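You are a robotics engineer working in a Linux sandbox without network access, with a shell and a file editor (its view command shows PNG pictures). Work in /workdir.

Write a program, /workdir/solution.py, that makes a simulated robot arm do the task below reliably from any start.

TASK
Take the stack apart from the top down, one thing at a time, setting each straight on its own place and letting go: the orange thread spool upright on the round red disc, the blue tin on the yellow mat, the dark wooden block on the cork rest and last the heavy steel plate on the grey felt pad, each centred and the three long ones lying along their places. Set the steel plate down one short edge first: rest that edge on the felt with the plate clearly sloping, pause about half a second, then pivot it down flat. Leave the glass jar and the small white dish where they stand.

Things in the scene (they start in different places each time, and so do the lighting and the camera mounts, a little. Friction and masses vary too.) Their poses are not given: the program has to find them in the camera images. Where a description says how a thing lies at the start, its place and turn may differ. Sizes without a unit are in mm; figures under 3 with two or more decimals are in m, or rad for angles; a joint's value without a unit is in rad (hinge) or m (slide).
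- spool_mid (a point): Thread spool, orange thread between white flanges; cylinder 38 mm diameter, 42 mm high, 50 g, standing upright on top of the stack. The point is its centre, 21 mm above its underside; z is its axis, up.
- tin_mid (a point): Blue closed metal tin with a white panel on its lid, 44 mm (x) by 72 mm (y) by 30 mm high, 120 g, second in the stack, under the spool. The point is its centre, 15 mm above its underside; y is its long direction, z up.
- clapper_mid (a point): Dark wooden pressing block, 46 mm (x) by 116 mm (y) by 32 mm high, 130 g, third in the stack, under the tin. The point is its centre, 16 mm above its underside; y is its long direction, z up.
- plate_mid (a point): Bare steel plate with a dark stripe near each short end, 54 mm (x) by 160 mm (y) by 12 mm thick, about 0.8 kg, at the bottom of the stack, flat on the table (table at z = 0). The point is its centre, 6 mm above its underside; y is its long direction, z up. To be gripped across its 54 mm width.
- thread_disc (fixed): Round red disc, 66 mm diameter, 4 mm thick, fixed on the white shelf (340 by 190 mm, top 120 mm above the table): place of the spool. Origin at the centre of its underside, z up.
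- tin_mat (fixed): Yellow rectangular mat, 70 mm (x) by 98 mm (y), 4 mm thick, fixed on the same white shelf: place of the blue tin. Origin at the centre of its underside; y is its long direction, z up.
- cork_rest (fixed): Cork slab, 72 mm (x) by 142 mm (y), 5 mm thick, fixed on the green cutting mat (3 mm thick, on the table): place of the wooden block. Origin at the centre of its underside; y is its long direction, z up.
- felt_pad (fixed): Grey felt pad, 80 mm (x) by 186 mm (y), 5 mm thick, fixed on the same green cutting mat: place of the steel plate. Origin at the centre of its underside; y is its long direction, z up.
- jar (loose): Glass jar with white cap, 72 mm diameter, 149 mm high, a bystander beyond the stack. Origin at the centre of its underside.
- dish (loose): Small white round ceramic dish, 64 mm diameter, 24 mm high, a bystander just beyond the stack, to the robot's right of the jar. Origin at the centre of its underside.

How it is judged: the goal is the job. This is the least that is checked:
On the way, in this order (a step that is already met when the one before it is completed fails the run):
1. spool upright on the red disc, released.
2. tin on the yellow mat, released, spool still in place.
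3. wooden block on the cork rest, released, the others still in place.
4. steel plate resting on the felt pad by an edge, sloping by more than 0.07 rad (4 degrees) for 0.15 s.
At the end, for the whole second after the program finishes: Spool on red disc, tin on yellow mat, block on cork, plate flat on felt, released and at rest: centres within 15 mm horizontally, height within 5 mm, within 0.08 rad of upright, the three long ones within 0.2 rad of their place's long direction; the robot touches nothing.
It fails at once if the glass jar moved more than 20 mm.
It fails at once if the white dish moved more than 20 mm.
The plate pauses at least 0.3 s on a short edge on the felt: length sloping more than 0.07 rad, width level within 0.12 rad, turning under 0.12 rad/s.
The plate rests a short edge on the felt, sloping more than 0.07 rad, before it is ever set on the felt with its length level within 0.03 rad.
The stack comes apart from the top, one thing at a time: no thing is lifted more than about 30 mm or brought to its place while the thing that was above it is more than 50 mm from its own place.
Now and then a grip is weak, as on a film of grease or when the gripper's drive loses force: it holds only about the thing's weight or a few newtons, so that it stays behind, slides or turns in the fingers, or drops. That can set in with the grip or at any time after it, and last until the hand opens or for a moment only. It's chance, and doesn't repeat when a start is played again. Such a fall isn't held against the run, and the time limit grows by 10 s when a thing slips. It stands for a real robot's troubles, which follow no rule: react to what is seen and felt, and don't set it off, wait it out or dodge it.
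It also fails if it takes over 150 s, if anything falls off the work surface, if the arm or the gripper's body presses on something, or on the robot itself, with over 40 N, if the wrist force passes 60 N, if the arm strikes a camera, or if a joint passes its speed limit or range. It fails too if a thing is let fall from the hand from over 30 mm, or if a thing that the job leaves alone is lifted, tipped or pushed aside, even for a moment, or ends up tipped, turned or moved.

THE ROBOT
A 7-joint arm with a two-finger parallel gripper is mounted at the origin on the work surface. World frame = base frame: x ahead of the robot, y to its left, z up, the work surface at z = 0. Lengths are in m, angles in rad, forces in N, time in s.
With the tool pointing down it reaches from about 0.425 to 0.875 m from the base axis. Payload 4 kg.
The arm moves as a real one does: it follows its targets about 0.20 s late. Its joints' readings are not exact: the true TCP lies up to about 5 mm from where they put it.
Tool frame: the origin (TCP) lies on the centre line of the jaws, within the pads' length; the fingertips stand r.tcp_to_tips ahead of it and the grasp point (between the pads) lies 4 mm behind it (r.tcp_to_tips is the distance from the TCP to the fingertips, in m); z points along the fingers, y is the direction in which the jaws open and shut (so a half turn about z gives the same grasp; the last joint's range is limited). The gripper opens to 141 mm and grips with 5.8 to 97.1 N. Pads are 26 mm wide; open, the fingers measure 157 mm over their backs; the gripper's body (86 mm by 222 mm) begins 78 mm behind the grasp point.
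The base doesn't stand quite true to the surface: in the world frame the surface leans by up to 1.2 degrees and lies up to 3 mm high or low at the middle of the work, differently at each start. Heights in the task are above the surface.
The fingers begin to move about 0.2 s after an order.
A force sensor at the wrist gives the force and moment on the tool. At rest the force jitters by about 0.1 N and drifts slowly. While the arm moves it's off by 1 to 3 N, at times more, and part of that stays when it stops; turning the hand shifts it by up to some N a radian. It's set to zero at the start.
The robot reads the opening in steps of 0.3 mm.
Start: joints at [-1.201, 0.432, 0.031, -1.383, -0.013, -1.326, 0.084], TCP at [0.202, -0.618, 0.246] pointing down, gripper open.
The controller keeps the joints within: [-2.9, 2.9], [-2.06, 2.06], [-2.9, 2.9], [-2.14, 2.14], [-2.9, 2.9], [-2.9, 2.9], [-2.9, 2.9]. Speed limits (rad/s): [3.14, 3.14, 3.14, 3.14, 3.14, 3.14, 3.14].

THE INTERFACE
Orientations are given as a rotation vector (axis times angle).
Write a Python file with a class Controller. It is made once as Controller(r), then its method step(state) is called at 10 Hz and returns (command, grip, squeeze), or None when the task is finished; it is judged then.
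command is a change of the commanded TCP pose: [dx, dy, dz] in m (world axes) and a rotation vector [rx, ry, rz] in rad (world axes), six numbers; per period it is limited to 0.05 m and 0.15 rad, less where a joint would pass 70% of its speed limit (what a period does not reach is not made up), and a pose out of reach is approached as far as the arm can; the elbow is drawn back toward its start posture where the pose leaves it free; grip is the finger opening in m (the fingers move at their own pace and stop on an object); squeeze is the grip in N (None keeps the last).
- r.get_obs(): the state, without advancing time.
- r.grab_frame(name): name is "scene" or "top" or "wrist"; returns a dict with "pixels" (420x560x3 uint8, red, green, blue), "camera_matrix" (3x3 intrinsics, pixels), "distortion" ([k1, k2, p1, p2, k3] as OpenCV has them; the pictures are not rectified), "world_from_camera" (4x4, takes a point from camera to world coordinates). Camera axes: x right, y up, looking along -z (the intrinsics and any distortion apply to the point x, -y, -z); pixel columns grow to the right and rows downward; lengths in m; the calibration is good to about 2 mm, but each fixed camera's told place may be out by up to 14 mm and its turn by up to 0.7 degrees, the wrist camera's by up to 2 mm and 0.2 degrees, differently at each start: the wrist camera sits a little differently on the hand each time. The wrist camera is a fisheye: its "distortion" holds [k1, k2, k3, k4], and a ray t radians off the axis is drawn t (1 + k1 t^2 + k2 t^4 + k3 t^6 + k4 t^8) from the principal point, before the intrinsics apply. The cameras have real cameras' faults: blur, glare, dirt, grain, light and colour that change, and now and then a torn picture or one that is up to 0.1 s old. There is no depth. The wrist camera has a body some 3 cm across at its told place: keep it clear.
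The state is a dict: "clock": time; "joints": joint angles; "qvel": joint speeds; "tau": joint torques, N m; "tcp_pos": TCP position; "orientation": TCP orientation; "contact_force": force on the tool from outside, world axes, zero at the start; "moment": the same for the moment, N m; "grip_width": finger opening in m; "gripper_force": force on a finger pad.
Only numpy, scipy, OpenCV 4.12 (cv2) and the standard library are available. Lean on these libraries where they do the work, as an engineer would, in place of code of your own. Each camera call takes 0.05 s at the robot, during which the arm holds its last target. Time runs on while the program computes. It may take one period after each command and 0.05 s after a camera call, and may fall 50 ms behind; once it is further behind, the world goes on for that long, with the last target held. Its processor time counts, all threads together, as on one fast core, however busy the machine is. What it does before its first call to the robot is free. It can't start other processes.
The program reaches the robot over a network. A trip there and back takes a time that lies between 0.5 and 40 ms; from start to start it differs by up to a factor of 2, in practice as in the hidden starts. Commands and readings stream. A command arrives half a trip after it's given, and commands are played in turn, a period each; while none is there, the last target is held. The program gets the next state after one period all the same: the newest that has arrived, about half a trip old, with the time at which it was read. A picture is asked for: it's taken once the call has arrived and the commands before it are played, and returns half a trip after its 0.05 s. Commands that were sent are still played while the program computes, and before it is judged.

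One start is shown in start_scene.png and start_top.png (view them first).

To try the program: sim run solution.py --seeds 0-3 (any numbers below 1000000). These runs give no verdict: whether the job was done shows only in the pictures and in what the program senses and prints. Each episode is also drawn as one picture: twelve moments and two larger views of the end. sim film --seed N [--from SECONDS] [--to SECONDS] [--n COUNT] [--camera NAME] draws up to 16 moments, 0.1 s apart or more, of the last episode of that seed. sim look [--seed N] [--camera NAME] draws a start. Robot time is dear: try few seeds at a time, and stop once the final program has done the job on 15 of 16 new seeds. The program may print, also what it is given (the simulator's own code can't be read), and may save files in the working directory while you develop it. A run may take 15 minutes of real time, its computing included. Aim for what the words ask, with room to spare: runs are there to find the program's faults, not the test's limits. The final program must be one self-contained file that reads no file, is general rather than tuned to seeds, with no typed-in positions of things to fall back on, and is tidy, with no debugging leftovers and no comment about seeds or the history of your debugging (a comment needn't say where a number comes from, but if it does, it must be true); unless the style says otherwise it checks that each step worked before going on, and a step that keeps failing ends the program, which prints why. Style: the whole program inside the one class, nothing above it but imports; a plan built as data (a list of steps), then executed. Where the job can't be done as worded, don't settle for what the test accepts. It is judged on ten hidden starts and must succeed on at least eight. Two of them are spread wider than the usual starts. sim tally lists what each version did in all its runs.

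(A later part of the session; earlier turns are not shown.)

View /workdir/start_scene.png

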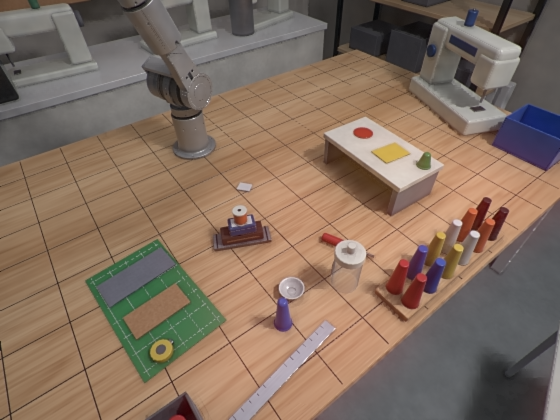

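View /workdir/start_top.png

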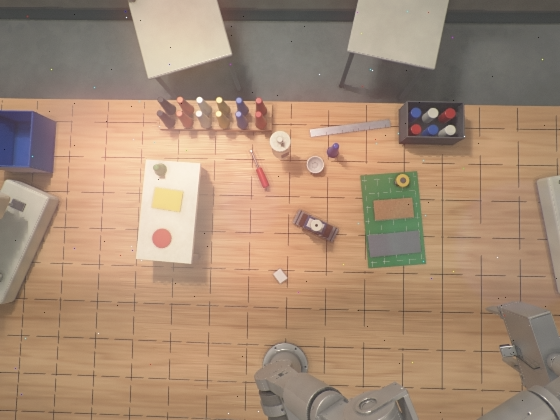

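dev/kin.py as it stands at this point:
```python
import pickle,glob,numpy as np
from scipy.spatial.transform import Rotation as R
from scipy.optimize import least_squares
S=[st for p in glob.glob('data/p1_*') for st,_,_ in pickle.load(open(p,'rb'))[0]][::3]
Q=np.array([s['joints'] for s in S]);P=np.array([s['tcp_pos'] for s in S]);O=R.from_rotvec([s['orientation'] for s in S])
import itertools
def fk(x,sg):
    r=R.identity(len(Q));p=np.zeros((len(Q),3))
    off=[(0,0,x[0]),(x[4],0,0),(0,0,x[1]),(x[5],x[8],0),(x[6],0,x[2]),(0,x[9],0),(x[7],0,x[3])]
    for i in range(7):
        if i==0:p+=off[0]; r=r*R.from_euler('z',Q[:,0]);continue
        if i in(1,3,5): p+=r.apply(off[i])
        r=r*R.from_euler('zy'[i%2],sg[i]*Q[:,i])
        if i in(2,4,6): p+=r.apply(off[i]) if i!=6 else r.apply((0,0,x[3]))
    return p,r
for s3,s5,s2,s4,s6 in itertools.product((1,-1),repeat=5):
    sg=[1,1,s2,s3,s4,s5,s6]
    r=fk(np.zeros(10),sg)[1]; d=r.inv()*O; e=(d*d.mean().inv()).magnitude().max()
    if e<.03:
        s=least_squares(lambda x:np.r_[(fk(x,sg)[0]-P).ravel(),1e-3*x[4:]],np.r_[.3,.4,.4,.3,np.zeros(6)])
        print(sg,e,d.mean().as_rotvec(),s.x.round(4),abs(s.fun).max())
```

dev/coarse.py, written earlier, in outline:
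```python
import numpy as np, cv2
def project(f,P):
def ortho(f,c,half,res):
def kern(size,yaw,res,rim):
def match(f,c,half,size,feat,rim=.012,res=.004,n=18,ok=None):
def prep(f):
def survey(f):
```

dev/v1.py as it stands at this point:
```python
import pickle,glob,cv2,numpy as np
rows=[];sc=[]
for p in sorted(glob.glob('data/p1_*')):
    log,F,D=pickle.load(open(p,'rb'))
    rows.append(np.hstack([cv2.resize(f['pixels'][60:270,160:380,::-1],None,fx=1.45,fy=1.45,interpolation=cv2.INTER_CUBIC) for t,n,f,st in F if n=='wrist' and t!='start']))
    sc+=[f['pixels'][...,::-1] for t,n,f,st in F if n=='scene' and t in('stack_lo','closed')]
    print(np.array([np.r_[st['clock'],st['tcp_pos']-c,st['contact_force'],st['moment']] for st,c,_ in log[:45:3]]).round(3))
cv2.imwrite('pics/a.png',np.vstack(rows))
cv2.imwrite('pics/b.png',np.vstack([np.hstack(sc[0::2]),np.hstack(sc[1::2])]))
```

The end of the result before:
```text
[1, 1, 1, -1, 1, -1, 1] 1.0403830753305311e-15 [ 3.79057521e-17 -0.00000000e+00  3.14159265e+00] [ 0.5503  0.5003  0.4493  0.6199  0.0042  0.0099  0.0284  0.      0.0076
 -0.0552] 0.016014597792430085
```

```bash
cd /workdir; cat >> dev/kin.py <<'E'
sg=[1,1,1,-1,1,-1,1]; r=R.identity(len(Q)); A=[r.as_matrix()]
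for i in range(7): r=r*R.from_euler('zy'[i%2],sg[i]*Q[:,i]); A.append(r.as_matrix())
A=np.concatenate(A,2).reshape(-1,24); x=np.linalg.lstsq(A,P.ravel(),rcond=1e-9)[0]; print(x.reshape(8,3).round(4),abs(A@x-P.ravel()).max())
E
python3 dev/kin.py
```

```text
[1, 1, 1, -1, 1, -1, 1] 1.0403830753305311e-15 [ 3.79057521e-17 -0.00000000e+00  3.14159265e+00] [ 0.5503  0.5003  0.4493  0.6199  0.0042  0.0099  0.0284  0.      0.0076
 -0.0552] 0.016014597792430085
[[ 0.      0.      0.1214]
 [ 0.      0.0363  0.1214]
 [-0.      0.0363  0.2566]
 [ 0.     -0.0339  0.2566]
 [ 0.     -0.0339  0.222 ]
 [-0.     -0.0263  0.222 ]
 [ 0.     -0.0263  0.1769]
 [ 0.     -0.      0.1769]] 9.992007221626409e-16
```

```bash
cd /workdir; cat > dev/col.py <<'E'
import pickle,glob,sys; sys.path.insert(0,'dev')
from coarse import *
o,F=pickle.load(open(sorted(glob.glob('data/p0_*'))[0],'rb'))
for p in sorted(glob.glob('data/p1_*')):
    log,F,D=pickle.load(open(p,'rb'))
    print({k:(v[1].round(3).tolist(),round(v[2],2)) for k,v in D.items()})
    for t,n,f,st in F:
        if (t,n) in(('start','top'),('shelf','wrist'),('green','wrist')):
            prep(f)
            for k in D:
                if k=='stack' or n=='wrist' and (k in('felt','cork'))!=(t=='green'): continue
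                print(t,k,np.median(ortho(f,D[k][1],(.01,.01),.004)[0].reshape(-1,3),0).round(),end='; ')
            print('wood',np.median(ortho(f,(.55,0,0),(.2,.3),.01)[0].reshape(-1,3),0).round())
E
python3 dev/col.py
python3 -c "
import cv2,numpy as np
I=[cv2.resize(cv2.imread('data/look/top_%d.png'%i)[115:300,200:400],None,fx=4.5,fy=4.5,interpolation=cv2.INTER_CUBIC) for i in (9,10)]
cv2.imwrite('pics/a.png',np.hstack(I))"
```

View /workdir/pics/a.png

```text
{'disc': ([0.536, -0.42, 0.124], 0.0), 'mat': ([0.408, -0.444, 0.124], np.float64(0.17)), 'shelf': ([0.5, -0.432, 0.12], np.float64(0.17)), 'felt': ([0.396, 0.472, 0.008], np.float64(0.0)), 'cork': ([0.524, 0.464, 0.008], np.float64(3.05)), 'stack': ([0.48, -0.028, 0.03], np.float64(1.05))}
start disc [43. 38. 19.]; start mat [63. -8. 40.]; start shelf [73.  2.  0.]; start felt [51.  2. -3.]; start cork [60. 10. 24.]; wood [67.  6. 22.]
shelf disc [49. 37. 15.]; shelf mat [ 72. -10.  41.]; shelf shelf [79.  0. -2.]; wood [75.  9. 24.]
green felt [54.  3. -3.]; green cork [62. 12. 26.]; wood [62.  7. 23.]
{'disc': ([0.496, 0.264, 0.124], 0.0), 'mat': ([0.372, 0.288, 0.124], np.float64(2.97)), 'shelf': ([0.458, 0.272, 0.12], np.float64(2.97)), 'felt': ([0.612, -0.312, 0.008], np.float64(2.97)), 'cork': ([0.488, -0.292, 0.008], np.float64(2.97)), 'stack': ([0.468, 0.044, 0.03], np.float64(0.17))}
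start disc [70. 38. 20.]; start mat [ 90. -11.  51.]; start shelf [98. -0.  3.]; start felt [78. -2.  1.]; start cork [93.  2. 13.]; wood [84.  2. 15.]
green felt [69. -1. -1.]; green cork [72. 11. 29.]; wood [77.  5. 28.]
shelf disc [50. 42. 23.]; shelf mat [ 89. -13.  57.]; shelf shelf [93. -1.  5.]; wood [79.  6. 27.]
{'disc': ([0.54, 0.336, 0.124], 0.0), 'mat': ([0.664, 0.292, 0.124], np.float64(2.79)), 'shelf': ([0.538, 0.266, 0.12], np.float64(1.48)), 'felt': ([0.528, -0.404, 0.008], np.float64(0.09)), 'cork': ([0.408, -0.412, 0.008], np.float64(0.09)), 'stack': ([0.536, -0.056, 0.03], np.float64(2.44))}
start disc [62. 24. 13.]; start mat [81. -6. 51.]; start shelf [78.  1.  5.]; start felt [43.  1. -2.]; start cork [48.  8. 18.]; wood [60.  8. 19.]
green felt [80.  1. -3.]; green cork [85.  8. 29.]; wood [97. -2. 14.]
shelf disc [85. 20.  7.]; shelf mat [ 99. -10.  32.]; shelf shelf [100.   0.   0.]; wood [94.  0. 20.]
```

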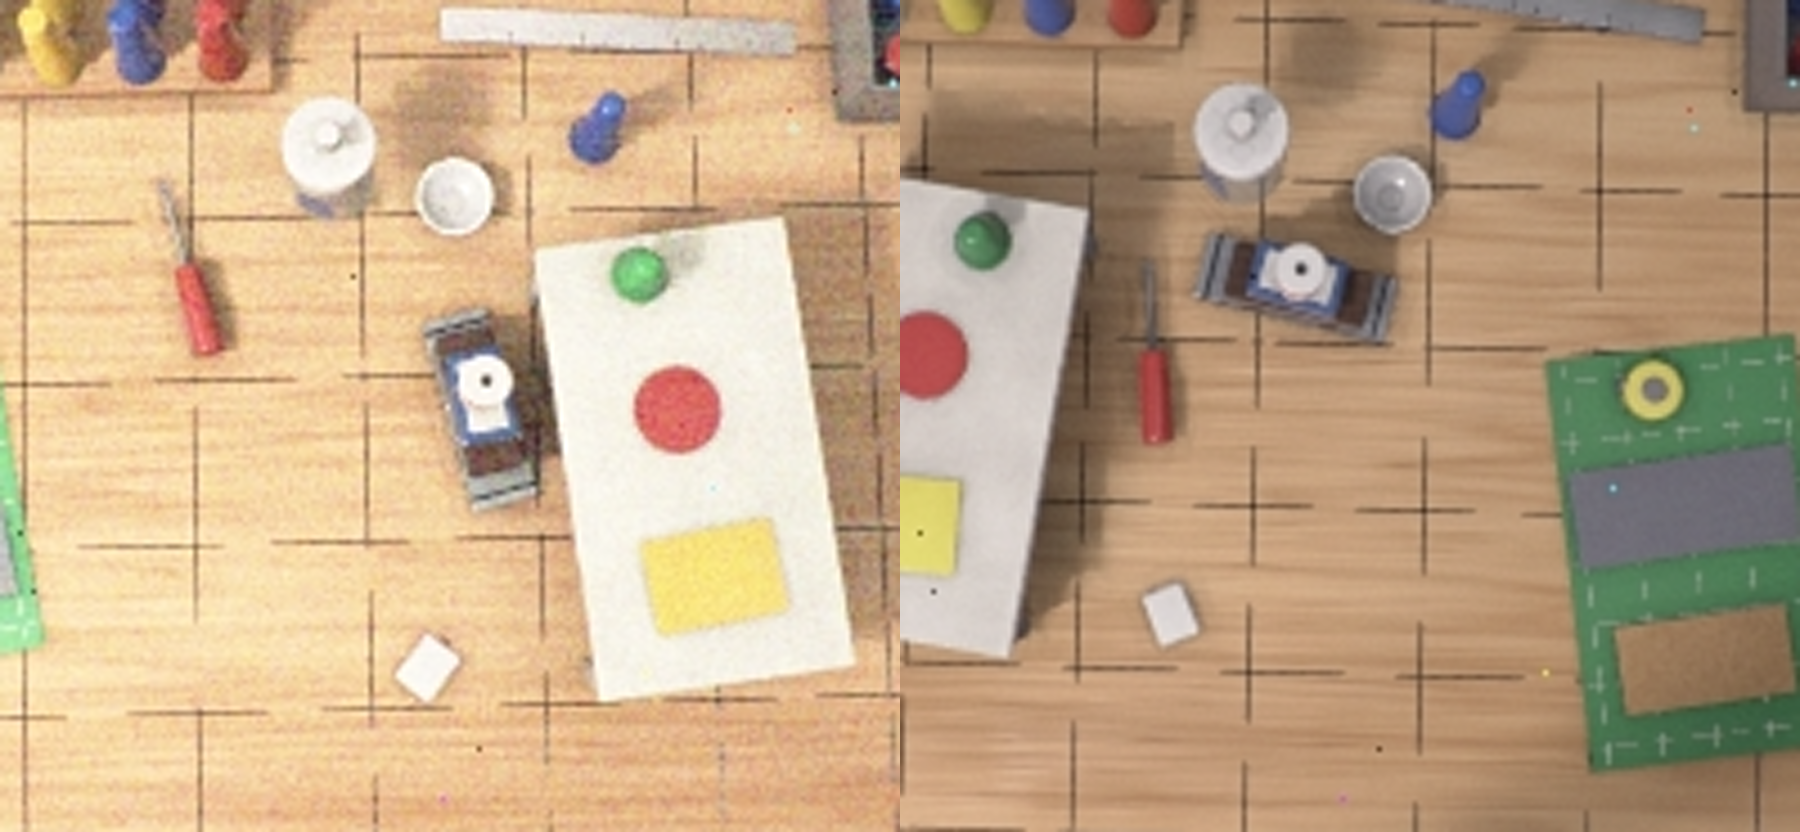

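```bash
cd /workdir; cat > solution.py <<'E'
import itertools
from types import SimpleNamespace

import cv2
import numpy as np
from scipy.optimize import differential_evolution
from scipy.spatial.transform import Rotation


class Controller:
    """Takes the stack apart and sets each thing on its place.

    Poses are 4x4 matrices in the frame of the arm's own readings; an item's pose is that of
    its centre. Actions are generators that yield one command per control period.
    """

    class Fault(Exception):
        """An action did not work."""

    # Typical CIE Lab colours. Pictures are only compared with them by contrast.
    LAB = dict(wood=(65, 7, 23), white=(88, 0, 0), red=(48, 38, 20), yellow=(78, -9, 50),
               green=(50, -30, 18), felt=(52, 2, -3), cork=(60, 11, 25), steel=(62, 0, -3),
               brown=(25, 6, 4), blue=(35, 8, -32), black=(15, 0, 0), orange=(52, 35, 42),
               china=(72, 0, 0))
    LAB_WEIGHT = np.float32([0.6, 1, 1])

    # name: (size, round, height of its underside above the table, colour, colour around it)
    ITEMS = {
        "spool": ((0.038, 0.038, 0.042), True, 0.074, "white", "blue"),
        "tin": ((0.044, 0.072, 0.030), False, 0.044, "blue", "wood"),
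        "block": ((0.046, 0.116, 0.032), False, 0.012, "brown", "wood"),
        "plate": ((0.054, 0.160, 0.012), False, 0.0, "steel", "wood"),
        "disc": ((0.066, 0.066, 0.004), True, 0.120, "red", "white"),
        "mat": ((0.070, 0.098, 0.004), False, 0.120, "yellow", "white"),
        "cork": ((0.072, 0.142, 0.005), False, 0.003, "cork", "green"),
        "felt": ((0.080, 0.186, 0.005), False, 0.003, "felt", "green"),
        "stack": ((0.052, 0.155, 0.045), False, 0.0, "felt", "wood"),
        "shelf": ((0.190, 0.340, 0.016), False, 0.104, "white", "wood"),
        "jar": ((0.072, 0.072, 0.132), True, 0.0, "china", "wood"),
        "dish": ((0.064, 0.064, 0.024), True, 0.0, "china", "wood"),
        "blue cone": ((0.040, 0.040, 0.045), True, 0.0, "blue", "wood"),
        "green cone": ((0.042, 0.042, 0.020), True, 0.120, "green", "white"),
        "tape": ((0.050, 0.050, 0.020), True, 0.003, "yellow", "green"),
        "screwdriver": ((0.022, 0.072, 0.022), False, 0.0, "red", "wood"),
        "chalk": ((0.036, 0.044, 0.008), False, 0.0, "china", "wood"),
    }
    # What is seen on an item's top face: (colour, size, round, offset along its length).
    MARKS = {
        "spool": [("black", (0.008, 0.008), True, 0)],
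        "tin": [("white", (0.031, 0.057), False, 0)],
        "plate": [("black", (0.052, 0.004), False, y) for y in (-0.07, 0.07)],
        "stack": [("brown", (0.046, 0.116), False, 0), ("blue", (0.044, 0.072), False, 0),
                  ("white", (0.034, 0.052), False, 0)],
        "tape": [("felt", (0.022, 0.022), True, 0)],
    }
    # Items that taper rise this far above the height at which they are recognised.
    TIPS = {"jar": 0.017, "blue cone": 0.055, "green cone": 0.035}
    BYSTANDERS = ("jar", "dish", "blue cone", "green cone", "tape", "screwdriver", "chalk")
    # thing: (squeeze in N, height of the fingertips above its underside)
    GRIPS = {"spool": (25, 0.011), "tin": (40, 0.009), "block": (45, 0.009), "plate": (90, 0.0015)}

    CAMERA = np.array([0.07, 0.0225, -0.188])  # wrist camera in the tool frame
    SHOULDER_HEIGHT, WRIST_TO_TCP, ARM_SPAN = 0.243, 0.354, (0.462, 0.93)
    MAX_TWIST = 2.55   # of the hand against the arm's bearing, within the last joint's range
    JAW_GAP = 0.016    # the jaws open this much wider than the thing
    SLOPE = 0.2        # of the plate when its edge lands
    TRIES = 5

    def __init__(self, r):
        self.r = r
        self.state = None
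        self.goal = None      # TCP pose being commanded
        self.opening, self.squeeze = 0.14, 20
        self.pose = {}        # last known pose of each item
        self.views = []       # wrist pictures from the survey
        self.held = None      # the grasp in use while a thing is in the hand
        self.guard = True
        self.plan = self.make_plan()
        self.program = self.execute()

    # ------------------------------------------------------------------ plan

    def make_plan(self):
        def transfer(thing, place, set_down):
            return SimpleNamespace(
                title=f"{thing} to {place}", thing=thing, place=place,
                actions=[self.locate, self.choose_grasp, self.pick, self.carry, set_down,
                         self.release, self.confirm])

        return [
            SimpleNamespace(title="survey", actions=[self.scan_table, self.inspect_places]),
            transfer("spool", "disc", self.set_flat),
            transfer("tin", "mat", self.set_flat),
            transfer("block", "cork", self.set_flat),
            transfer("plate", "felt", self.set_edge_first),
        ]

    def step(self, state):
        self.state = state
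        if self.goal is None:
            self.goal = self.tcp()
        command = next(self.program, None)
        return None if command is None else (command, self.opening, self.squeeze)

    def execute(self):
        for step in self.plan:
            for attempt in range(1, self.TRIES + 1):
                try:
                    for action in step.actions:
                        yield from action(step)
                    break
                except self.Fault as fault:
                    self.say(f"{step.title}, try {attempt}: {fault}")
                    yield from self.recover(step)
            else:
                self.say(f"giving up: '{step.title}' failed {self.TRIES} times")
                return
            self.say(f"{step.title}: done")

    def say(self, text):
        print(f"[{self.state['clock']:5.1f} s] {text}")

    # --------------------------------------------------------------- actions

    def scan_table(self, step):
        """Find everything roughly in the overhead picture."""
        yield from self.wait(0.1)
        view = self.snap("top")
        table = ((0.58, 0.0), (0.36, 0.7))

        def find(name, centre, span, least=0.0, **options):
            z = self.ITEMS[name][2] + self.size(name)[2]
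            score, pose = self.search(view, name, (*centre[:2], z), span, 0.005, **options)
            if score < least:
                raise self.Fault(f"cannot see the {name}")
            self.pose[name] = pose
            return pose[:3, 3]

        disc = find("disc", *table, 0.55)
        mat = find("mat", disc, 0.2, 0.5)
        along = np.arctan2(*(mat - disc)[1::-1]) + np.pi / 2
        shelf = find("shelf", (disc + mat) / 2, 0.07, yaws=along + np.linspace(-0.4, 0.4, 17))
        felt = find("felt", *table, 0.55)
        find("cork", felt, 0.18, 0.5, avoid=["felt"])
        stack = find("stack", *table, 0.45, avoid=["shelf", "felt", "cork"])
        taken = ["shelf", "felt", "cork", "stack"]
        for name in ("jar", "dish", "blue cone", "screwdriver", "chalk"):
            find(name, stack, 0.42, avoid=taken)
            taken.append(name)
        find("green cone", shelf, 0.17)
        find("tape", felt, 0.25)

    def inspect_places(self, step):
        """Measure the places and the stack with the wrist camera, and align the rest with them."""
        rough = dict(self.pose)
        groups = sorted([("disc", "mat"), ("cork", "felt")], key=lambda g: rough[g[0]][1, 3])
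        for group in groups + [("stack",)]:
            centre = np.mean([rough[name][:3, 3] for name in group], axis=0)
            yaw = self.coords(self.frame(centre))[1] / 2
            yield from self.travel(self.viewpoint(centre, yaw, max(centre[2] + 0.11, 0.2), 0.06))
            view = self.snap("wrist")
            for name in group:
                score, pose = self.search(view, name, self.top(name, rough[name]), 0.04, 0.002,
                                          yaws=self.yaw(rough[name]) + np.linspace(-0.3, 0.3, 9))
                if score < 0.45:
                    raise self.Fault(f"cannot see the {name} from close by")
                if name != "stack":
                    pose = self.fit(view, name, pose, (0.006, 0.006, 0.014, 0, 0, 0.07))[1]
                self.pose[name] = pose
        landmarks = ("disc", "mat", "cork", "felt", "stack")
        before, after = (np.array([poses[name][:3, 3] for name in landmarks])
                         for poses in (rough, self.pose))
        turn = Rotation.align_vectors((after - after.mean(0)) * [1, 1, 0] + [0, 0, 0],
                                      (before - before.mean(0)) * [1, 1, 0])[0]
        self.top_correction = self.frame(after.mean(0) - turn.apply(before.mean(0)), turn)
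        for name in self.BYSTANDERS + ("shelf",):
            self.pose[name] = self.top_correction @ rough[name]
        for name in ("shelf", "jar"):
            self.pose[name] = self.fit(view, name, self.pose[name],
                                       (0.01, 0.01, 0, 0, 0, 0.05 * (name == "shelf")))[1]
        for name in self.GRIPS:
            self.pose[name] = self.pose["stack"].copy()
            self.pose[name][2, 3] = self.ITEMS[name][2] + self.size(name)[2] / 2

    def locate(self, step):
        """Measure the thing's pose from just above it."""
        name = step.thing
        pose = self.pose[name]
        yaw = self.coords(self.goal)[1::2][:2].sum()
        if not self.ITEMS[name][1]:
            yaw = self.easiest_yaw(pose)
        self.opening = 0.11
        top = self.top(name, pose)
        yield from self.travel(self.viewpoint(top, yaw, top[2] + 0.05, 0.04))
        view = self.snap("wrist")
        score, pose = self.search(view, name, top, 0.04, 0.002,
                                  yaws=self.yaw(pose) + np.linspace(-0.3, 0.3, 9))
        quality, pose = self.fit(view, name, pose, (0.005, 0.005, 0.01, 0, 0, 0.07))
        if score < 0.4:
            raise self.Fault("not where it should be")
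        self.pose[name] = pose

    def choose_grasp(self, step):
        step.grasp = self.best_grasp(step.thing, self.pose[step.thing], step.place)
        if step.grasp is None:
            raise self.Fault("no room for the hand")
        yield from ()

    def pick(self, step):
        name, grasp = step.thing, step.grasp
        self.opening, self.squeeze = grasp.width + self.JAW_GAP, self.GRIPS[name][0]
        height = self.top(name, self.pose[name])[2] - self.fingers(grasp.tool, 0)[:, 2].min()
        yield from self.travel(self.raised(grasp.tool, height + 0.012))
        yield from self.settle()
        if name == "plate":
            yield from self.move(self.raised(grasp.tool, 0.008))
            yield from self.touch(0.022)
            grasp.tool[2, 3] = self.tcp()[2, 3] + self.GRIPS[name][1]
            yield from self.move(self.raised(self.goal, self.GRIPS[name][1]))
        else:
            yield from self.move(grasp.tool, speed=0.08)
            yield from self.settle()
        self.opening = 0.0
        yield from self.wait(0.8)
        if abs(self.state["grip_width"] - grasp.width) > 0.005:
            raise self.Fault("the jaws did not close on it")
        self.held = grasp
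        self.snap("wrist")
        yield from self.move(self.raised(self.goal, 0.015), speed=0.06)
        yield from self.wait(0.3)
        self.snap("wrist")

    def carry(self, step):
        yield from self.travel(self.raised(self.held.end, 0.04 if step.thing == "plate" else 0.02))
        yield from self.settle()
        self.snap("wrist")

    def set_flat(self, step):
        yield from self.move(self.raised(self.held.end, 0.008))
        yield from self.touch(0.025)

    def set_edge_first(self, step):
        """Land the plate's low edge where it belongs, pause, and pivot about that edge."""
        flat = self.held.end @ self.held.inside
        end = self.held.low_end
        yield from self.move(self.raised(self.tilted(self.held.end, flat, end, self.SLOPE), 0.008))
        self.snap("wrist")
        yield from self.touch(0.025)
        yield from self.wait(0.4)
        self.snap("wrist")
        yield from self.wait(0.2)
        plate = self.goal @ self.held.inside
        start = self.goal
        for angle in np.linspace(0, self.SLOPE, 21)[1:]:
            yield from self.send(self.tilted(start, plate, end, -angle))
        yield from self.wait(0.4)

    def release(self, step):
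        grasp, self.held = self.held, None
        self.pose[step.thing] = self.tcp() @ grasp.inside
        self.opening = grasp.width + self.JAW_GAP
        yield from self.wait(0.6)
        yield from self.move(self.raised(self.goal, self.size(step.thing)[2] + 0.01))

    def confirm(self, step):
        yield from self.locate(step)
        error = np.linalg.inv(self.pose[step.place]) @ self.pose[step.thing]
        self.say(f"offset {error[:3, 3].round(4)} {self.yaw(error):.3f}")

    def recover(self, step):
        yield from self.wait(0.5)
        raise StopIteration

    # -------------------------------------------------------------- grasping

    def best_grasp(self, name, pose, place):
        """The plainest grasp that leaves the hand room both at the thing and at its place."""
        size, is_round = self.size(name), self.ITEMS[name][1]
        others = self.obstacles(name)
        target = self.raised(self.pose[place], (self.size(place)[2] + size[2]) / 2)
        turns = np.arange(12) * np.pi / 6 if is_round else np.arange(4) * np.pi / 2
        options = []
        for turn, pitch, shift in itertools.product(
                turns, (0, 0.26, -0.26, 0.52, -0.52, 0.72, -0.72), (0, 0.015, -0.015, 0.03, -0.03)):
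            yaw = self.yaw(pose) + turn
            level = self.hand(pose[:3, 3], yaw)
            length, width, height = size if is_round else abs(level[:3, :3].T @ pose[:3, :3]) @ size
            if width > 0.12 or abs(shift) > max(length / 2 - 0.02, 0):
                continue
            tool = self.hand(pose[:3, 3] + shift * level[:3, 0], yaw, pitch)
            tool = self.raised(tool, pose[2, 3] - height / 2 + self.GRIPS[name][1]
                               - self.fingers(tool, 0)[:, 2].min())
            inside = np.linalg.inv(tool) @ pose
            cost = 4 * abs(pitch) + 50 * abs(shift) + 30 * (width - size[0])
            cost += 0.3 * abs(self.coords(tool)[3] - self.coords(self.goal)[3])
            for spin in (turns if is_round else (0, np.pi)):
                end = target @ self.frame(0, Rotation.from_euler("z", spin)) @ np.linalg.inv(inside)
                twist = abs(self.coords(end)[3] - self.coords(tool)[3])
                options.append((cost + 0.3 * twist, tool, end, inside, width))
        for _, tool, end, inside, width in sorted(options, key=lambda option: option[0]):
            if self.has_room(tool, width, others) and self.has_room(end, width, others):
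                grasp = SimpleNamespace(name=name, tool=tool, end=end, inside=inside, width=width)
                if name == "plate":
                    grasp.low_end = max((1, -1), key=lambda side: self.span_margin(
                        self.tilted(end, end @ inside, side, self.SLOPE)))
                return grasp
        return None

    def has_room(self, tool, width, obstacles):
        if self.span_margin(tool) < 0 or abs(self.coords(tool)[3]) > self.MAX_TWIST:
            return False
        return all(self.clearance(self.body(pose), obstacles) > 0.008 and
                   self.clearance(self.fingers(pose, width + self.JAW_GAP), obstacles) > 0.003
                   for pose in (tool, self.raised(tool, 0.03)))

    def tilted(self, tool, plate, end, angle):
        """The tool pose that turns the held plate about the lower edge at one of its ends."""
        edge = plate @ self.frame(self.size("plate") / 2 * [0, end, -1])
        return edge @ self.frame(0, Rotation.from_euler("x", -end * angle)) @ np.linalg.inv(edge) @ tool

    def easiest_yaw(self, pose):
        """The hand's yaw along a thing's length that takes the least turning."""
        now = self.coords(self.goal)[3]
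        def effort(yaw):
            twist = self.coords(self.hand(pose[:3, 3], yaw))[3]
            return abs(twist) + 0.3 * abs(twist - now)
        return min((self.yaw(pose) + side * np.pi / 2 for side in (1, -1)), key=effort)

    def viewpoint(self, point, yaw, height, back):
        """A clear, reachable hand pose from which the wrist camera looks down on a point."""
        tool = self.hand((point[0] - back * np.cos(yaw), point[1] - back * np.sin(yaw), height), yaw)
        obstacles = self.obstacles()
        for _ in range(30):
            if self.span_margin(tool) < 0.005:
                radius = np.hypot(*tool[:2, 3])
                tool[:2, 3] *= 1 + (0.01 if radius < 0.65 else -0.01) / radius
            elif self.clearance(self.swept(tool), obstacles) < 0.018:
                tool = self.raised(tool, 0.01)
            else:
                break
        return tool

    # -------------------------------------------------------------- geometry

    @staticmethod
    def frame(position, rotation=None):
        pose = np.eye(4)
        pose[:3, 3] = position
        if rotation is not None:
            pose[:3, :3] = rotation.as_matrix()
        return pose

    def hand(self, position, yaw, pitch=0.0, roll=0.0):
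        """Tool pose pointing down, with its x axis at the given yaw."""
        return self.frame(position, Rotation.from_euler("ZYX", (yaw, pitch, roll + np.pi)))

    def coords(self, tool):
        """Radius, bearing, height, twist, pitch, roll: the coordinates in which moves are straight."""
        x, y, z = tool[:3, 3]
        bearing = np.arctan2(y, x)
        twist = (np.arctan2(tool[1, 0], tool[0, 0]) - bearing + np.pi) % (2 * np.pi) - np.pi
        return np.array([np.hypot(x, y), bearing, z, twist, -np.arcsin(tool[2, 0]),
                         np.arctan2(-tool[2, 1], -tool[2, 2])])

    def from_coords(self, q):
        return self.hand((q[0] * np.cos(q[1]), q[0] * np.sin(q[1]), q[2]), q[1] + q[3], q[4], q[5])

    def raised(self, pose, height):
        return self.frame((0, 0, height)) @ pose

    @staticmethod
    def yaw(pose):
        return np.arctan2(pose[1, 0], pose[0, 0])

    @staticmethod
    def apply(pose, points):
        return points @ pose[:3, :3].T + pose[:3, 3]

    def size(self, name):
        return np.array(self.ITEMS[name][0])

    def top(self, name, pose):
        return pose[:3, 3] + [0, 0, abs(pose[2, :3]) @ self.size(name) / 2]

    def box(self, pose, low, high, counts):
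        """A grid of points that fills a box given in the frame of a pose."""
        axes = np.meshgrid(*map(np.linspace, low, high, counts))
        return self.apply(pose, np.stack(axes, -1).reshape(-1, 3))

    def body(self, tool):
        return np.vstack([self.box(tool, (-0.043, -0.111, -0.19), (0.043, 0.111, -0.082), (5, 13, 5)),
                          self.box(tool, self.CAMERA - 0.018, self.CAMERA + 0.018, (2, 2, 2))])

    def fingers(self, tool, opening):
        return np.vstack([self.box(tool, (-0.013, side * opening / 2, -0.082),
                                   (0.013, side * (opening / 2 + 0.008), self.r.tcp_to_tips), (3, 2, 8))
                          for side in (1, -1)])

    def swept(self, tool):
        """Points of the hand and of whatever it holds."""
        parts = [self.body(tool), self.fingers(tool, self.state["grip_width"])]
        if self.held:
            half = self.size(self.held.name) / 2
            parts.append(self.box(tool @ self.held.inside, -half, half, (3, 8, 2)))
        else:
            parts.append(self.fingers(tool, self.opening))
        return np.vstack(parts)

    def obstacles(self, skip=None):
        """Everything that stands on the table as (pose, size, round)."""
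        found = []
        for name in self.BYSTANDERS + ("shelf",) + tuple(self.GRIPS):
            if name != skip and name in self.pose:
                tip = self.TIPS.get(name, 0)
                found.append((self.raised(self.pose[name], tip / 2), self.size(name) + [0, 0, tip],
                              self.ITEMS[name][1]))
        for side in (1, -1):
            leg = self.pose["shelf"] @ self.frame((0, side * 0.16, -0.056))
            found.append((leg, np.array([0.19, 0.02, 0.112]), False))
        return found

    @staticmethod
    def clearance(points, obstacles):
        least = np.inf
        for pose, size, is_round in obstacles:
            local = (points - pose[:3, 3]) @ pose[:3, :3]
            gap = abs(local) - size / 2
            if is_round:
                gap[:, :2] = np.c_[np.hypot(*local[:, :2].T) - size[0] / 2, np.full(len(gap), -1.0)]
            distance = np.linalg.norm(np.maximum(gap, 0), axis=1) + np.minimum(gap.max(1), 0)
            least = min(least, distance.min())
        return least

    def span_margin(self, tool):
        """How far the wrist is inside the arm's reach."""
        wrist = tool[:3, 3] - self.WRIST_TO_TCP * tool[:3, 2]
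        span = np.linalg.norm(wrist - [0, 0, self.SHOULDER_HEIGHT])
        return min(span - self.ARM_SPAN[0], self.ARM_SPAN[1] - span)

    # ---------------------------------------------------------------- motion

    def tcp(self):
        return self.frame(self.state["tcp_pos"], Rotation.from_rotvec(self.state["orientation"]))

    @staticmethod
    def difference(to, start):
        turn = Rotation.from_matrix(to[:3, :3] @ start[:3, :3].T)
        return np.r_[to[:3, 3] - start[:3, 3], turn.as_rotvec()]

    def send(self, goal, trim=0.0):
        """One control period, after which the grip and the wrist force are checked."""
        command, self.goal = self.difference(goal, self.goal) + trim, goal
        yield command
        if self.held and self.state["grip_width"] < self.held.width - 0.006:
            raise self.Fault("it slipped out of the hand")

    def wait(self, seconds):
        for _ in range(round(seconds * 10)):
            yield from self.send(self.goal)

    def move(self, *poses, speed=0.3):
        """Move smoothly through poses, rounding the corners between them."""
        points = np.array([self.coords(pose) for pose in (self.goal,) + poses])
        legs = np.diff(points, axis=0)
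        length = np.linalg.norm(legs[:, :3] * [1, points[:, 0].mean(), 1], axis=1)
        angle = np.hypot(legs[:, 1] + legs[:, 3], np.linalg.norm(legs[:, 4:], axis=1))
        angle = np.maximum(angle, abs(legs[:, 3]))
        times = np.max([1.5 * length / speed, np.sqrt(6 * length), 1.3 * angle, np.sqrt(2 * angle)], 0) + 0.01
        overlap = 0.3 * np.minimum(times[:-1], times[1:])
        starts = np.r_[0, np.cumsum(times[:-1] - overlap)]
        for t in np.arange(0.1, starts[-1] + times[-1] + 0.1, 0.1):
            s = np.clip((t - starts) / times, 0, 1)
            yield from self.send(self.from_coords(points[0] + (s * s * (3 - 2 * s)) @ legs))

    def travel(self, goal):
        """Go up, across and down, crossing at the lowest height that clears everything."""
        obstacles = self.obstacles(self.held.name if self.held else None)
        start, end = self.coords(self.goal), self.coords(goal)
        far = np.linalg.norm((goal - self.goal)[:2, 3]) > 0.07 or abs(end[3] - start[3]) > 0.5
        local = self.swept(np.eye(4))
        for height in np.arange(min(start[2], end[2]), 0.34, 0.01):
            a, b = start.copy(), end.copy()
            a[2], b[2] = max(a[2], height), max(b[2], height)
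            points = np.vstack([self.apply(self.from_coords(q), local)
                                for q in np.linspace(a, b, 25 if far else 5)])
            if points[:, 2].min() > 0.04 * far and self.clearance(points, obstacles) > (0.018 if far else 0.006):
                break
        yield from self.move(self.from_coords(a), self.from_coords(b), goal,
                             speed=0.4 if self.held else 0.55)
        yield from self.wait(0.4)

    def settle(self):
        """Trim the command until the measured pose agrees with the goal."""
        yield from self.wait(0.2)
        for _ in range(10):
            error = self.difference(self.goal, self.tcp())
            if np.linalg.norm(error[:3]) < 0.001 and np.linalg.norm(error[3:]) < 0.006:
                break
            yield from self.send(self.goal, 0.25 * np.clip(error, -0.01, 0.01))

    def touch(self, depth):
        """Lower the hand until the wrist feels contact, and stay lightly in contact."""
        yield from self.wait(0.3)
        rest = []
        for _ in range(2):
            yield from self.wait(0.1)
            rest.append(self.state["contact_force"][2])
        for _ in range(round(depth / 0.001)):
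            yield from self.send(self.raised(self.goal, -0.001))
            if self.state["contact_force"][2] - np.mean(rest) > 4:
                break
        else:
            raise self.Fault("felt no surface below")
        yield from self.send(self.raised(self.goal, 0.002))
        yield from self.wait(0.5)

    # ---------------------------------------------------------------- vision

    def snap(self, camera):
        """The median of three pictures as weighted Lab, with what the hand hides masked out."""
        frames = [self.r.grab_frame(camera) for _ in range(3)]
        a, b, c = (frame["pixels"] for frame in frames)
        pixels = np.maximum(np.minimum(a, b), np.minimum(np.maximum(a, b), c))
        return self.make_view(frames[1], pixels, camera)

    def make_view(self, frame, pixels, camera):
        lab = cv2.cvtColor(pixels.astype(np.float32) / 255, cv2.COLOR_RGB2Lab) * self.LAB_WEIGHT
        view = SimpleNamespace(lab=lab, matrix=frame["camera_matrix"], lens=frame["distortion"],
                               pose=frame["world_from_camera"], open=np.ones(lab.shape[:2], np.float32))
        if camera == "wrist":
            tool = self.tcp()
            rim = self.project(view, self.box(tool, (0.026, -0.111, -0.082), (0.026, 0.111, -0.082), (1, 9, 1)))
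            view.open[int(rim[:, 1].min()):] = 0
            for finger in np.split(self.fingers(tool, self.state["grip_width"]), 2):
                hull = cv2.convexHull(self.project(view, finger).round().astype(np.int32))
                cv2.fillConvexPoly(view.open, hull, 0)
            view.open = cv2.erode(view.open, np.ones((5, 5)))
        return view

    @staticmethod
    def project(view, points):
        """Pixel positions of world points (OpenCV's lens models, for arrays of any shape)."""
        x, y, z = np.moveaxis(((points - view.pose[:3, 3]) @ view.pose[:3, :3] * [1, -1, -1]).astype(np.float32), -1, 0)
        k = view.lens.astype(np.float32)
        if len(k) == 4:
            radius = np.sqrt(x * x + y * y) + 1e-9
            t = np.arctan2(radius, z)
            t2 = t * t
            scale = t * (1 + t2 * (k[0] + t2 * (k[1] + t2 * (k[2] + t2 * k[3])))) / radius
            u, v = x * scale, y * scale
        else:
            x, y = x / z, y / z
            r2 = np.minimum(x * x + y * y, 1.5)
            scale = 1 + r2 * (k[0] + r2 * (k[1] + r2 * k[4]))
            u = x * scale + 2 * k[2] * x * y + k[3] * (r2 + 2 * x * x)
            v = y * scale + k[2] * (r2 + 2 * y * y) + 2 * k[3] * x * y
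        m = view.matrix.astype(np.float32)
        return np.stack([m[0, 0] * u + m[0, 2], m[1, 1] * v + m[1, 2]], -1)

    def colour(self, name):
        return np.float32(self.LAB[name]) * self.LAB_WEIGHT

    @staticmethod
    def outside(x, y, size, is_round):
        """Distance outside a circle or rectangle about the origin."""
        if is_round:
            return np.hypot(x, y) - size[0] / 2
        return np.maximum(abs(x) - size[0] / 2, abs(y) - size[1] / 2)

    def search(self, view, name, centre, span, step, yaws=None, avoid=()):
        """Correlate a drawing of an item's top face with the picture laid flat at that height."""
        size, is_round, _, colour, around = self.ITEMS[name]
        layers = [(colour, size, is_round, 0)] + self.MARKS.get(name, [])
        if is_round:
            yaws = [0.0]
        elif yaws is None:
            yaws = np.arange(18) * np.pi / 18
        rim = 0.012
        reach = int((np.hypot(*size[:2]) / 2 + rim) / step) + 1
        axes = [np.arange(-n, n + 1) * step for n in np.broadcast_to(np.divide(span, step), 2).astype(int) + reach]
        x, y = np.meshgrid(centre[0] + axes[0], centre[1] + axes[1])
        points = np.dstack([x, y, np.full_like(x, centre[2])])
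        pixels = self.project(view, points)
        image = cv2.remap(view.lab, pixels, None, cv2.INTER_LINEAR, borderMode=cv2.BORDER_REPLICATE)
        inner = np.s_[reach:-reach, reach:-reach]
        allowed = cv2.remap(view.open, pixels[inner], None, cv2.INTER_NEAREST) > 0
        for other in avoid:
            pose, extent = self.pose[other], self.size(other)
            ray = points[inner] - view.pose[:3, 3]
            hit = view.pose[:3, 3] + ray * (self.top(other, pose)[2] - view.pose[2, 3]) / ray[..., 2:]
            local = (hit - pose[:3, 3]) @ pose[:3, :3]
            allowed &= self.outside(local[..., 0], local[..., 1], extent, self.ITEMS[other][1]) > 0.01
        image -= image.mean((0, 1))
        moments = np.dstack([image, (image * image).sum(2)])
        u, v = np.meshgrid(*[np.arange(-reach, reach + 1) * step] * 2)
        best = (-1.0, self.frame(centre))
        for yaw in yaws:
            across, along = u * np.cos(yaw) + v * np.sin(yaw), v * np.cos(yaw) - u * np.sin(yaw)
            drawing = np.tile(self.colour(around), u.shape + (1,))
            for paint, extent, disc, offset in layers:
                cover = np.clip(0.5 - self.outside(across, along - offset, extent, disc) / step, 0, 1)
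                drawing += cover[..., None] * (self.colour(paint) - drawing)
            weight = np.float32(self.outside(across, along, size, is_round) < rim)
            weight /= weight.sum()
            drawing -= np.tensordot(weight, drawing, 2)
            mean = cv2.filter2D(moments, -1, weight)[inner]
            variance = mean[..., 3] - (mean[..., :3] ** 2).sum(2)
            product = cv2.matchTemplate(image, drawing * weight[..., None], cv2.TM_CCORR)
            score = allowed * product / np.sqrt((abs(variance) + 10) * np.tensordot(weight, drawing ** 2, 2).sum())
            at = np.unravel_index(score.argmax(), score.shape)
            if score[at] > best[0]:
                best = (score[at], self.frame(points[inner][at] - [0, 0, size[2] / 2], Rotation.from_euler("z", yaw)))
        return best

    def edges(self, name):
        """Samples of an item's edges, grouped by the colour on their inner side.

        Each sample is a point, a direction along the edge, the normals of the two faces that meet
        there, and a point further inside. It shows as an outline when just one face is in view.
        """
        size, is_round, _, colour, _ = self.ITEMS[name]
        up = np.array([0, 0, 1.0])

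        def outline(extent, disc, offset):
            if disc:
                angles = np.arange(20 if extent[0] > 0.02 else 8)
                angles = angles * 2 * np.pi / len(angles)
                normals = np.c_[np.cos(angles), np.sin(angles), 0 * angles]
                return [(normal * extent[0] / 2, normal) for normal in normals]
            samples = []
            for axis, side in itertools.product((0, 1), (1, -1)):
                normal, along = side * np.eye(3)[axis], np.eye(3)[1 - axis]
                count = int(np.clip(extent[1 - axis] / 0.007, 0, 12))
                samples += [(normal * extent[axis] / 2 + along * extent[1 - axis] * s + [0, offset, 0], normal)
                            for s in np.linspace(-0.42, 0.42, count)]
            return samples

        lid = up * size[2] / 2
        sides = (1, -1) if name in self.GRIPS else (1,)
        own = [(point + side * lid, np.cross(normal, up), normal if name in self.GRIPS else -up, side * up, 0 * up)
               for point, normal in outline(size, is_round, 0) for side in sides]
        groups = [(colour, own)]
        for paint, extent, disc, offset in self.MARKS.get(name, []):
            groups.append((paint, [(point + lid, np.cross(normal, up), up, -up, point + lid - 0.002 * normal)
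                                   for point, normal in outline(extent, disc, offset)]))
        return [(paint, np.array(samples).transpose(1, 0, 2)) for paint, samples in groups]

    def fit(self, view, name, pose, spans, axes=np.eye(3)):
        """Shift and turn a pose, within spans along given axes, until its edges lie on the picture's."""
        spans = np.array(spans, float)
        spans[5] *= not self.ITEMS[name][1]
        free = spans > 0
        groups = [(np.linalg.norm(view.lab - self.colour(paint), axis=2), samples)
                  for paint, samples in self.edges(name)]

        def poses(values):
            change = np.zeros((values.shape[1], 6))
            change[:, free] = values.T * spans[free]
            return (Rotation.from_rotvec(change[:, 3:] @ axes.T).as_matrix() @ pose[:3, :3],
                    pose[:3, 3] + change[:, :3] @ axes.T)

        def contrast(values):
            turn, centre = poses(values)
            eye = np.einsum("ni,nij->nj", view.pose[:3, 3] - centre, turn)[:, None]
            total, count = 0, 0
            for unlike, (point, along, first, second, inner) in groups:
                shown = (((eye - point) * first).sum(2) > 0) != (((eye - point) * second).sum(2) > 0)
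                local = np.stack([point, point + 0.001 * along, inner])[:, None]
                at, ahead, within = self.project(view, local @ turn.transpose(0, 2, 1) + centre[:, None])
                normal = (ahead - at)[..., ::-1] * np.float32([1, -1])
                normal *= 0.9 * np.sign(((at - within) * normal).sum(2, keepdims=True)) / (
                    np.linalg.norm(normal, axis=2, keepdims=True) + 1e-6)
                rise = (cv2.remap(unlike, at + normal, None, cv2.INTER_LINEAR)
                        - cv2.remap(unlike, at - normal, None, cv2.INTER_LINEAR))
                shown = shown * cv2.remap(view.open, at, None, cv2.INTER_NEAREST)
                total += (shown * np.arcsinh(np.maximum(rise, -2) / 4)).sum(1)
                count += shown.sum(1)
            return total / (count + 3)

        result = differential_evolution(
            lambda values: 0.02 * (values ** 2).sum(0) - contrast(values), [(-1, 1)] * free.sum(),
            popsize=12, maxiter=35, tol=0.002, polish=False, vectorized=True, updating="deferred",
            x0=np.zeros(free.sum()), rng=0)
        turn, centre = poses(result.x[:, None])
        return contrast(result.x[:, None])[0], self.frame(centre[0], Rotation.from_matrix(turn[0]))
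E
cat > dev/off.py <<'E'
import sys,pickle,glob,time,cv2,numpy as np
sys.path.insert(0,'/workdir')
from types import SimpleNamespace as NS
from solution import Controller
np.set_printoptions(precision=3,suppress=True,linewidth=200)
def make(st=None):
    c=Controller(NS(tcp_to_tips=.008)); c.state=st
    if st: c.goal=c.tcp()
    return c
def outline(c,view,name,pose,im,sc=1,o=(0,0),col=(255,0,255)):
    for paint,(p,al,f,s,i) in c.edges(name):
        eye=(view.pose[:3,3]-pose[:3,3])@pose[:3,:3]
        sh=(((eye-p)*f).sum(1)>0)!=(((eye-p)*s).sum(1)>0)
        for q in (c.project(view,c.apply(pose,p[sh]))-o+.5)*sc-.5:
            cv2.circle(im,tuple((q*16).astype(int).tolist()),10 if sc==1 else 20,col,-1,cv2.LINE_AA,4)
def sheet(I,n,path):
    I=list(I)+[I[0]*0]*(-len(I)%n)
    cv2.imwrite(path,np.vstack([np.hstack(I[i:i+n]) for i in range(0,len(I),n)]))
E
cat > dev/t_top.py <<'E'
from off import *
o,F=pickle.load(open(sorted(glob.glob('data/p0_*'))[0],'rb')); I=[]; A=[]
a,b=int(sys.argv[1]),int(sys.argv[2])
for s in range(a,b):
    f=dict(F['top']); f['pixels']=cv2.imread('data/look/top_%d.png'%s)[...,::-1].copy()
    c=make(o); c.r.grab_frame=lambda n:f; S={}; se=c.search
    def rec(v,n,*a,**k):
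        r=se(v,n,*a,**k); S[n]=round(float(r[0]),2); return r
    c.search=rec; t=time.process_time()
    try: list(c.scan_table(None))
    except c.Fault as e: print(s,e)
    A.append(S)
    im=f['pixels'][...,::-1].copy(); v=c.snap('top')
    for n,p in c.pose.items(): outline(c,v,n,p,im,col={'jar':(0,0,255),'dish':(0,255,0),'chalk':(255,0,0),'felt':(255,255,0)}.get(n,(255,0,255)))
    I.append(cv2.putText(im[100:310,100:470].copy(),str(s),(3,20),0,.7,(255,0,255),2))
print(time.process_time()-t)
for n in A[0]: print(n,sorted((S.get(n,0),i+a) for i,S in enumerate(A))[:6],np.median([S.get(n,0) for S in A]))
sheet(I[:30],5,'pics/a.png');sheet(I[30:],5,'pics/b.png')
E
OMP_NUM_THREADS=1 python3 dev/t_top.py 0 60
```

View /workdir/pics/a.png

```text
1.2468207390000003
disc [(0.83, 16), (0.89, 0), (0.9, 23), (0.9, 44), (0.9, 50), (0.9, 55)] 0.93
mat [(0.78, 22), (0.85, 28), (0.87, 51), (0.88, 39), (0.89, 47), (0.9, 0)] 0.925
shelf [(0.16, 41), (0.16, 48), (0.17, 8), (0.17, 21), (0.19, 22), (0.2, 50)] 0.27
felt [(0.66, 32), (0.75, 46), (0.78, 13), (0.79, 6), (0.79, 8), (0.79, 40)] 0.86
cork [(0.79, 32), (0.82, 11), (0.84, 30), (0.84, 40), (0.85, 46), (0.86, 13)] 0.91
stack [(0.55, 14), (0.58, 48), (0.6, 29), (0.61, 11), (0.65, 39), (0.67, 7)] 0.72
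jar [(0.51, 38), (0.54, 48), (0.55, 57), (0.58, 29), (0.6, 15), (0.6, 35)] 0.68
dish [(0.52, 8), (0.52, 28), (0.53, 38), (0.55, 12), (0.55, 15), (0.55, 49)] 0.62
blue cone [(0.57, 32), (0.57, 39), (0.58, 28), (0.58, 48), (0.59, 14), (0.59, 23)] 0.675
screwdriver [(0.64, 0), (0.71, 39), (0.72, 38), (0.72, 42), (0.73, 34), (0.74, 2)] 0.815
chalk [(0.45, 58), (0.53, 41), (0.55, 25), (0.59, 50), (0.6, 15), (0.61, 12)] 0.72
green cone [(0.6, 44), (0.67, 47), (0.71, 48), (0.74, 29), (0.75, 2), (0.76, 27)] 0.82
tape [(0.66, 9), (0.72, 26), (0.74, 11), (0.74, 37), (0.75, 50), (0.76, 18)] 0.8
```

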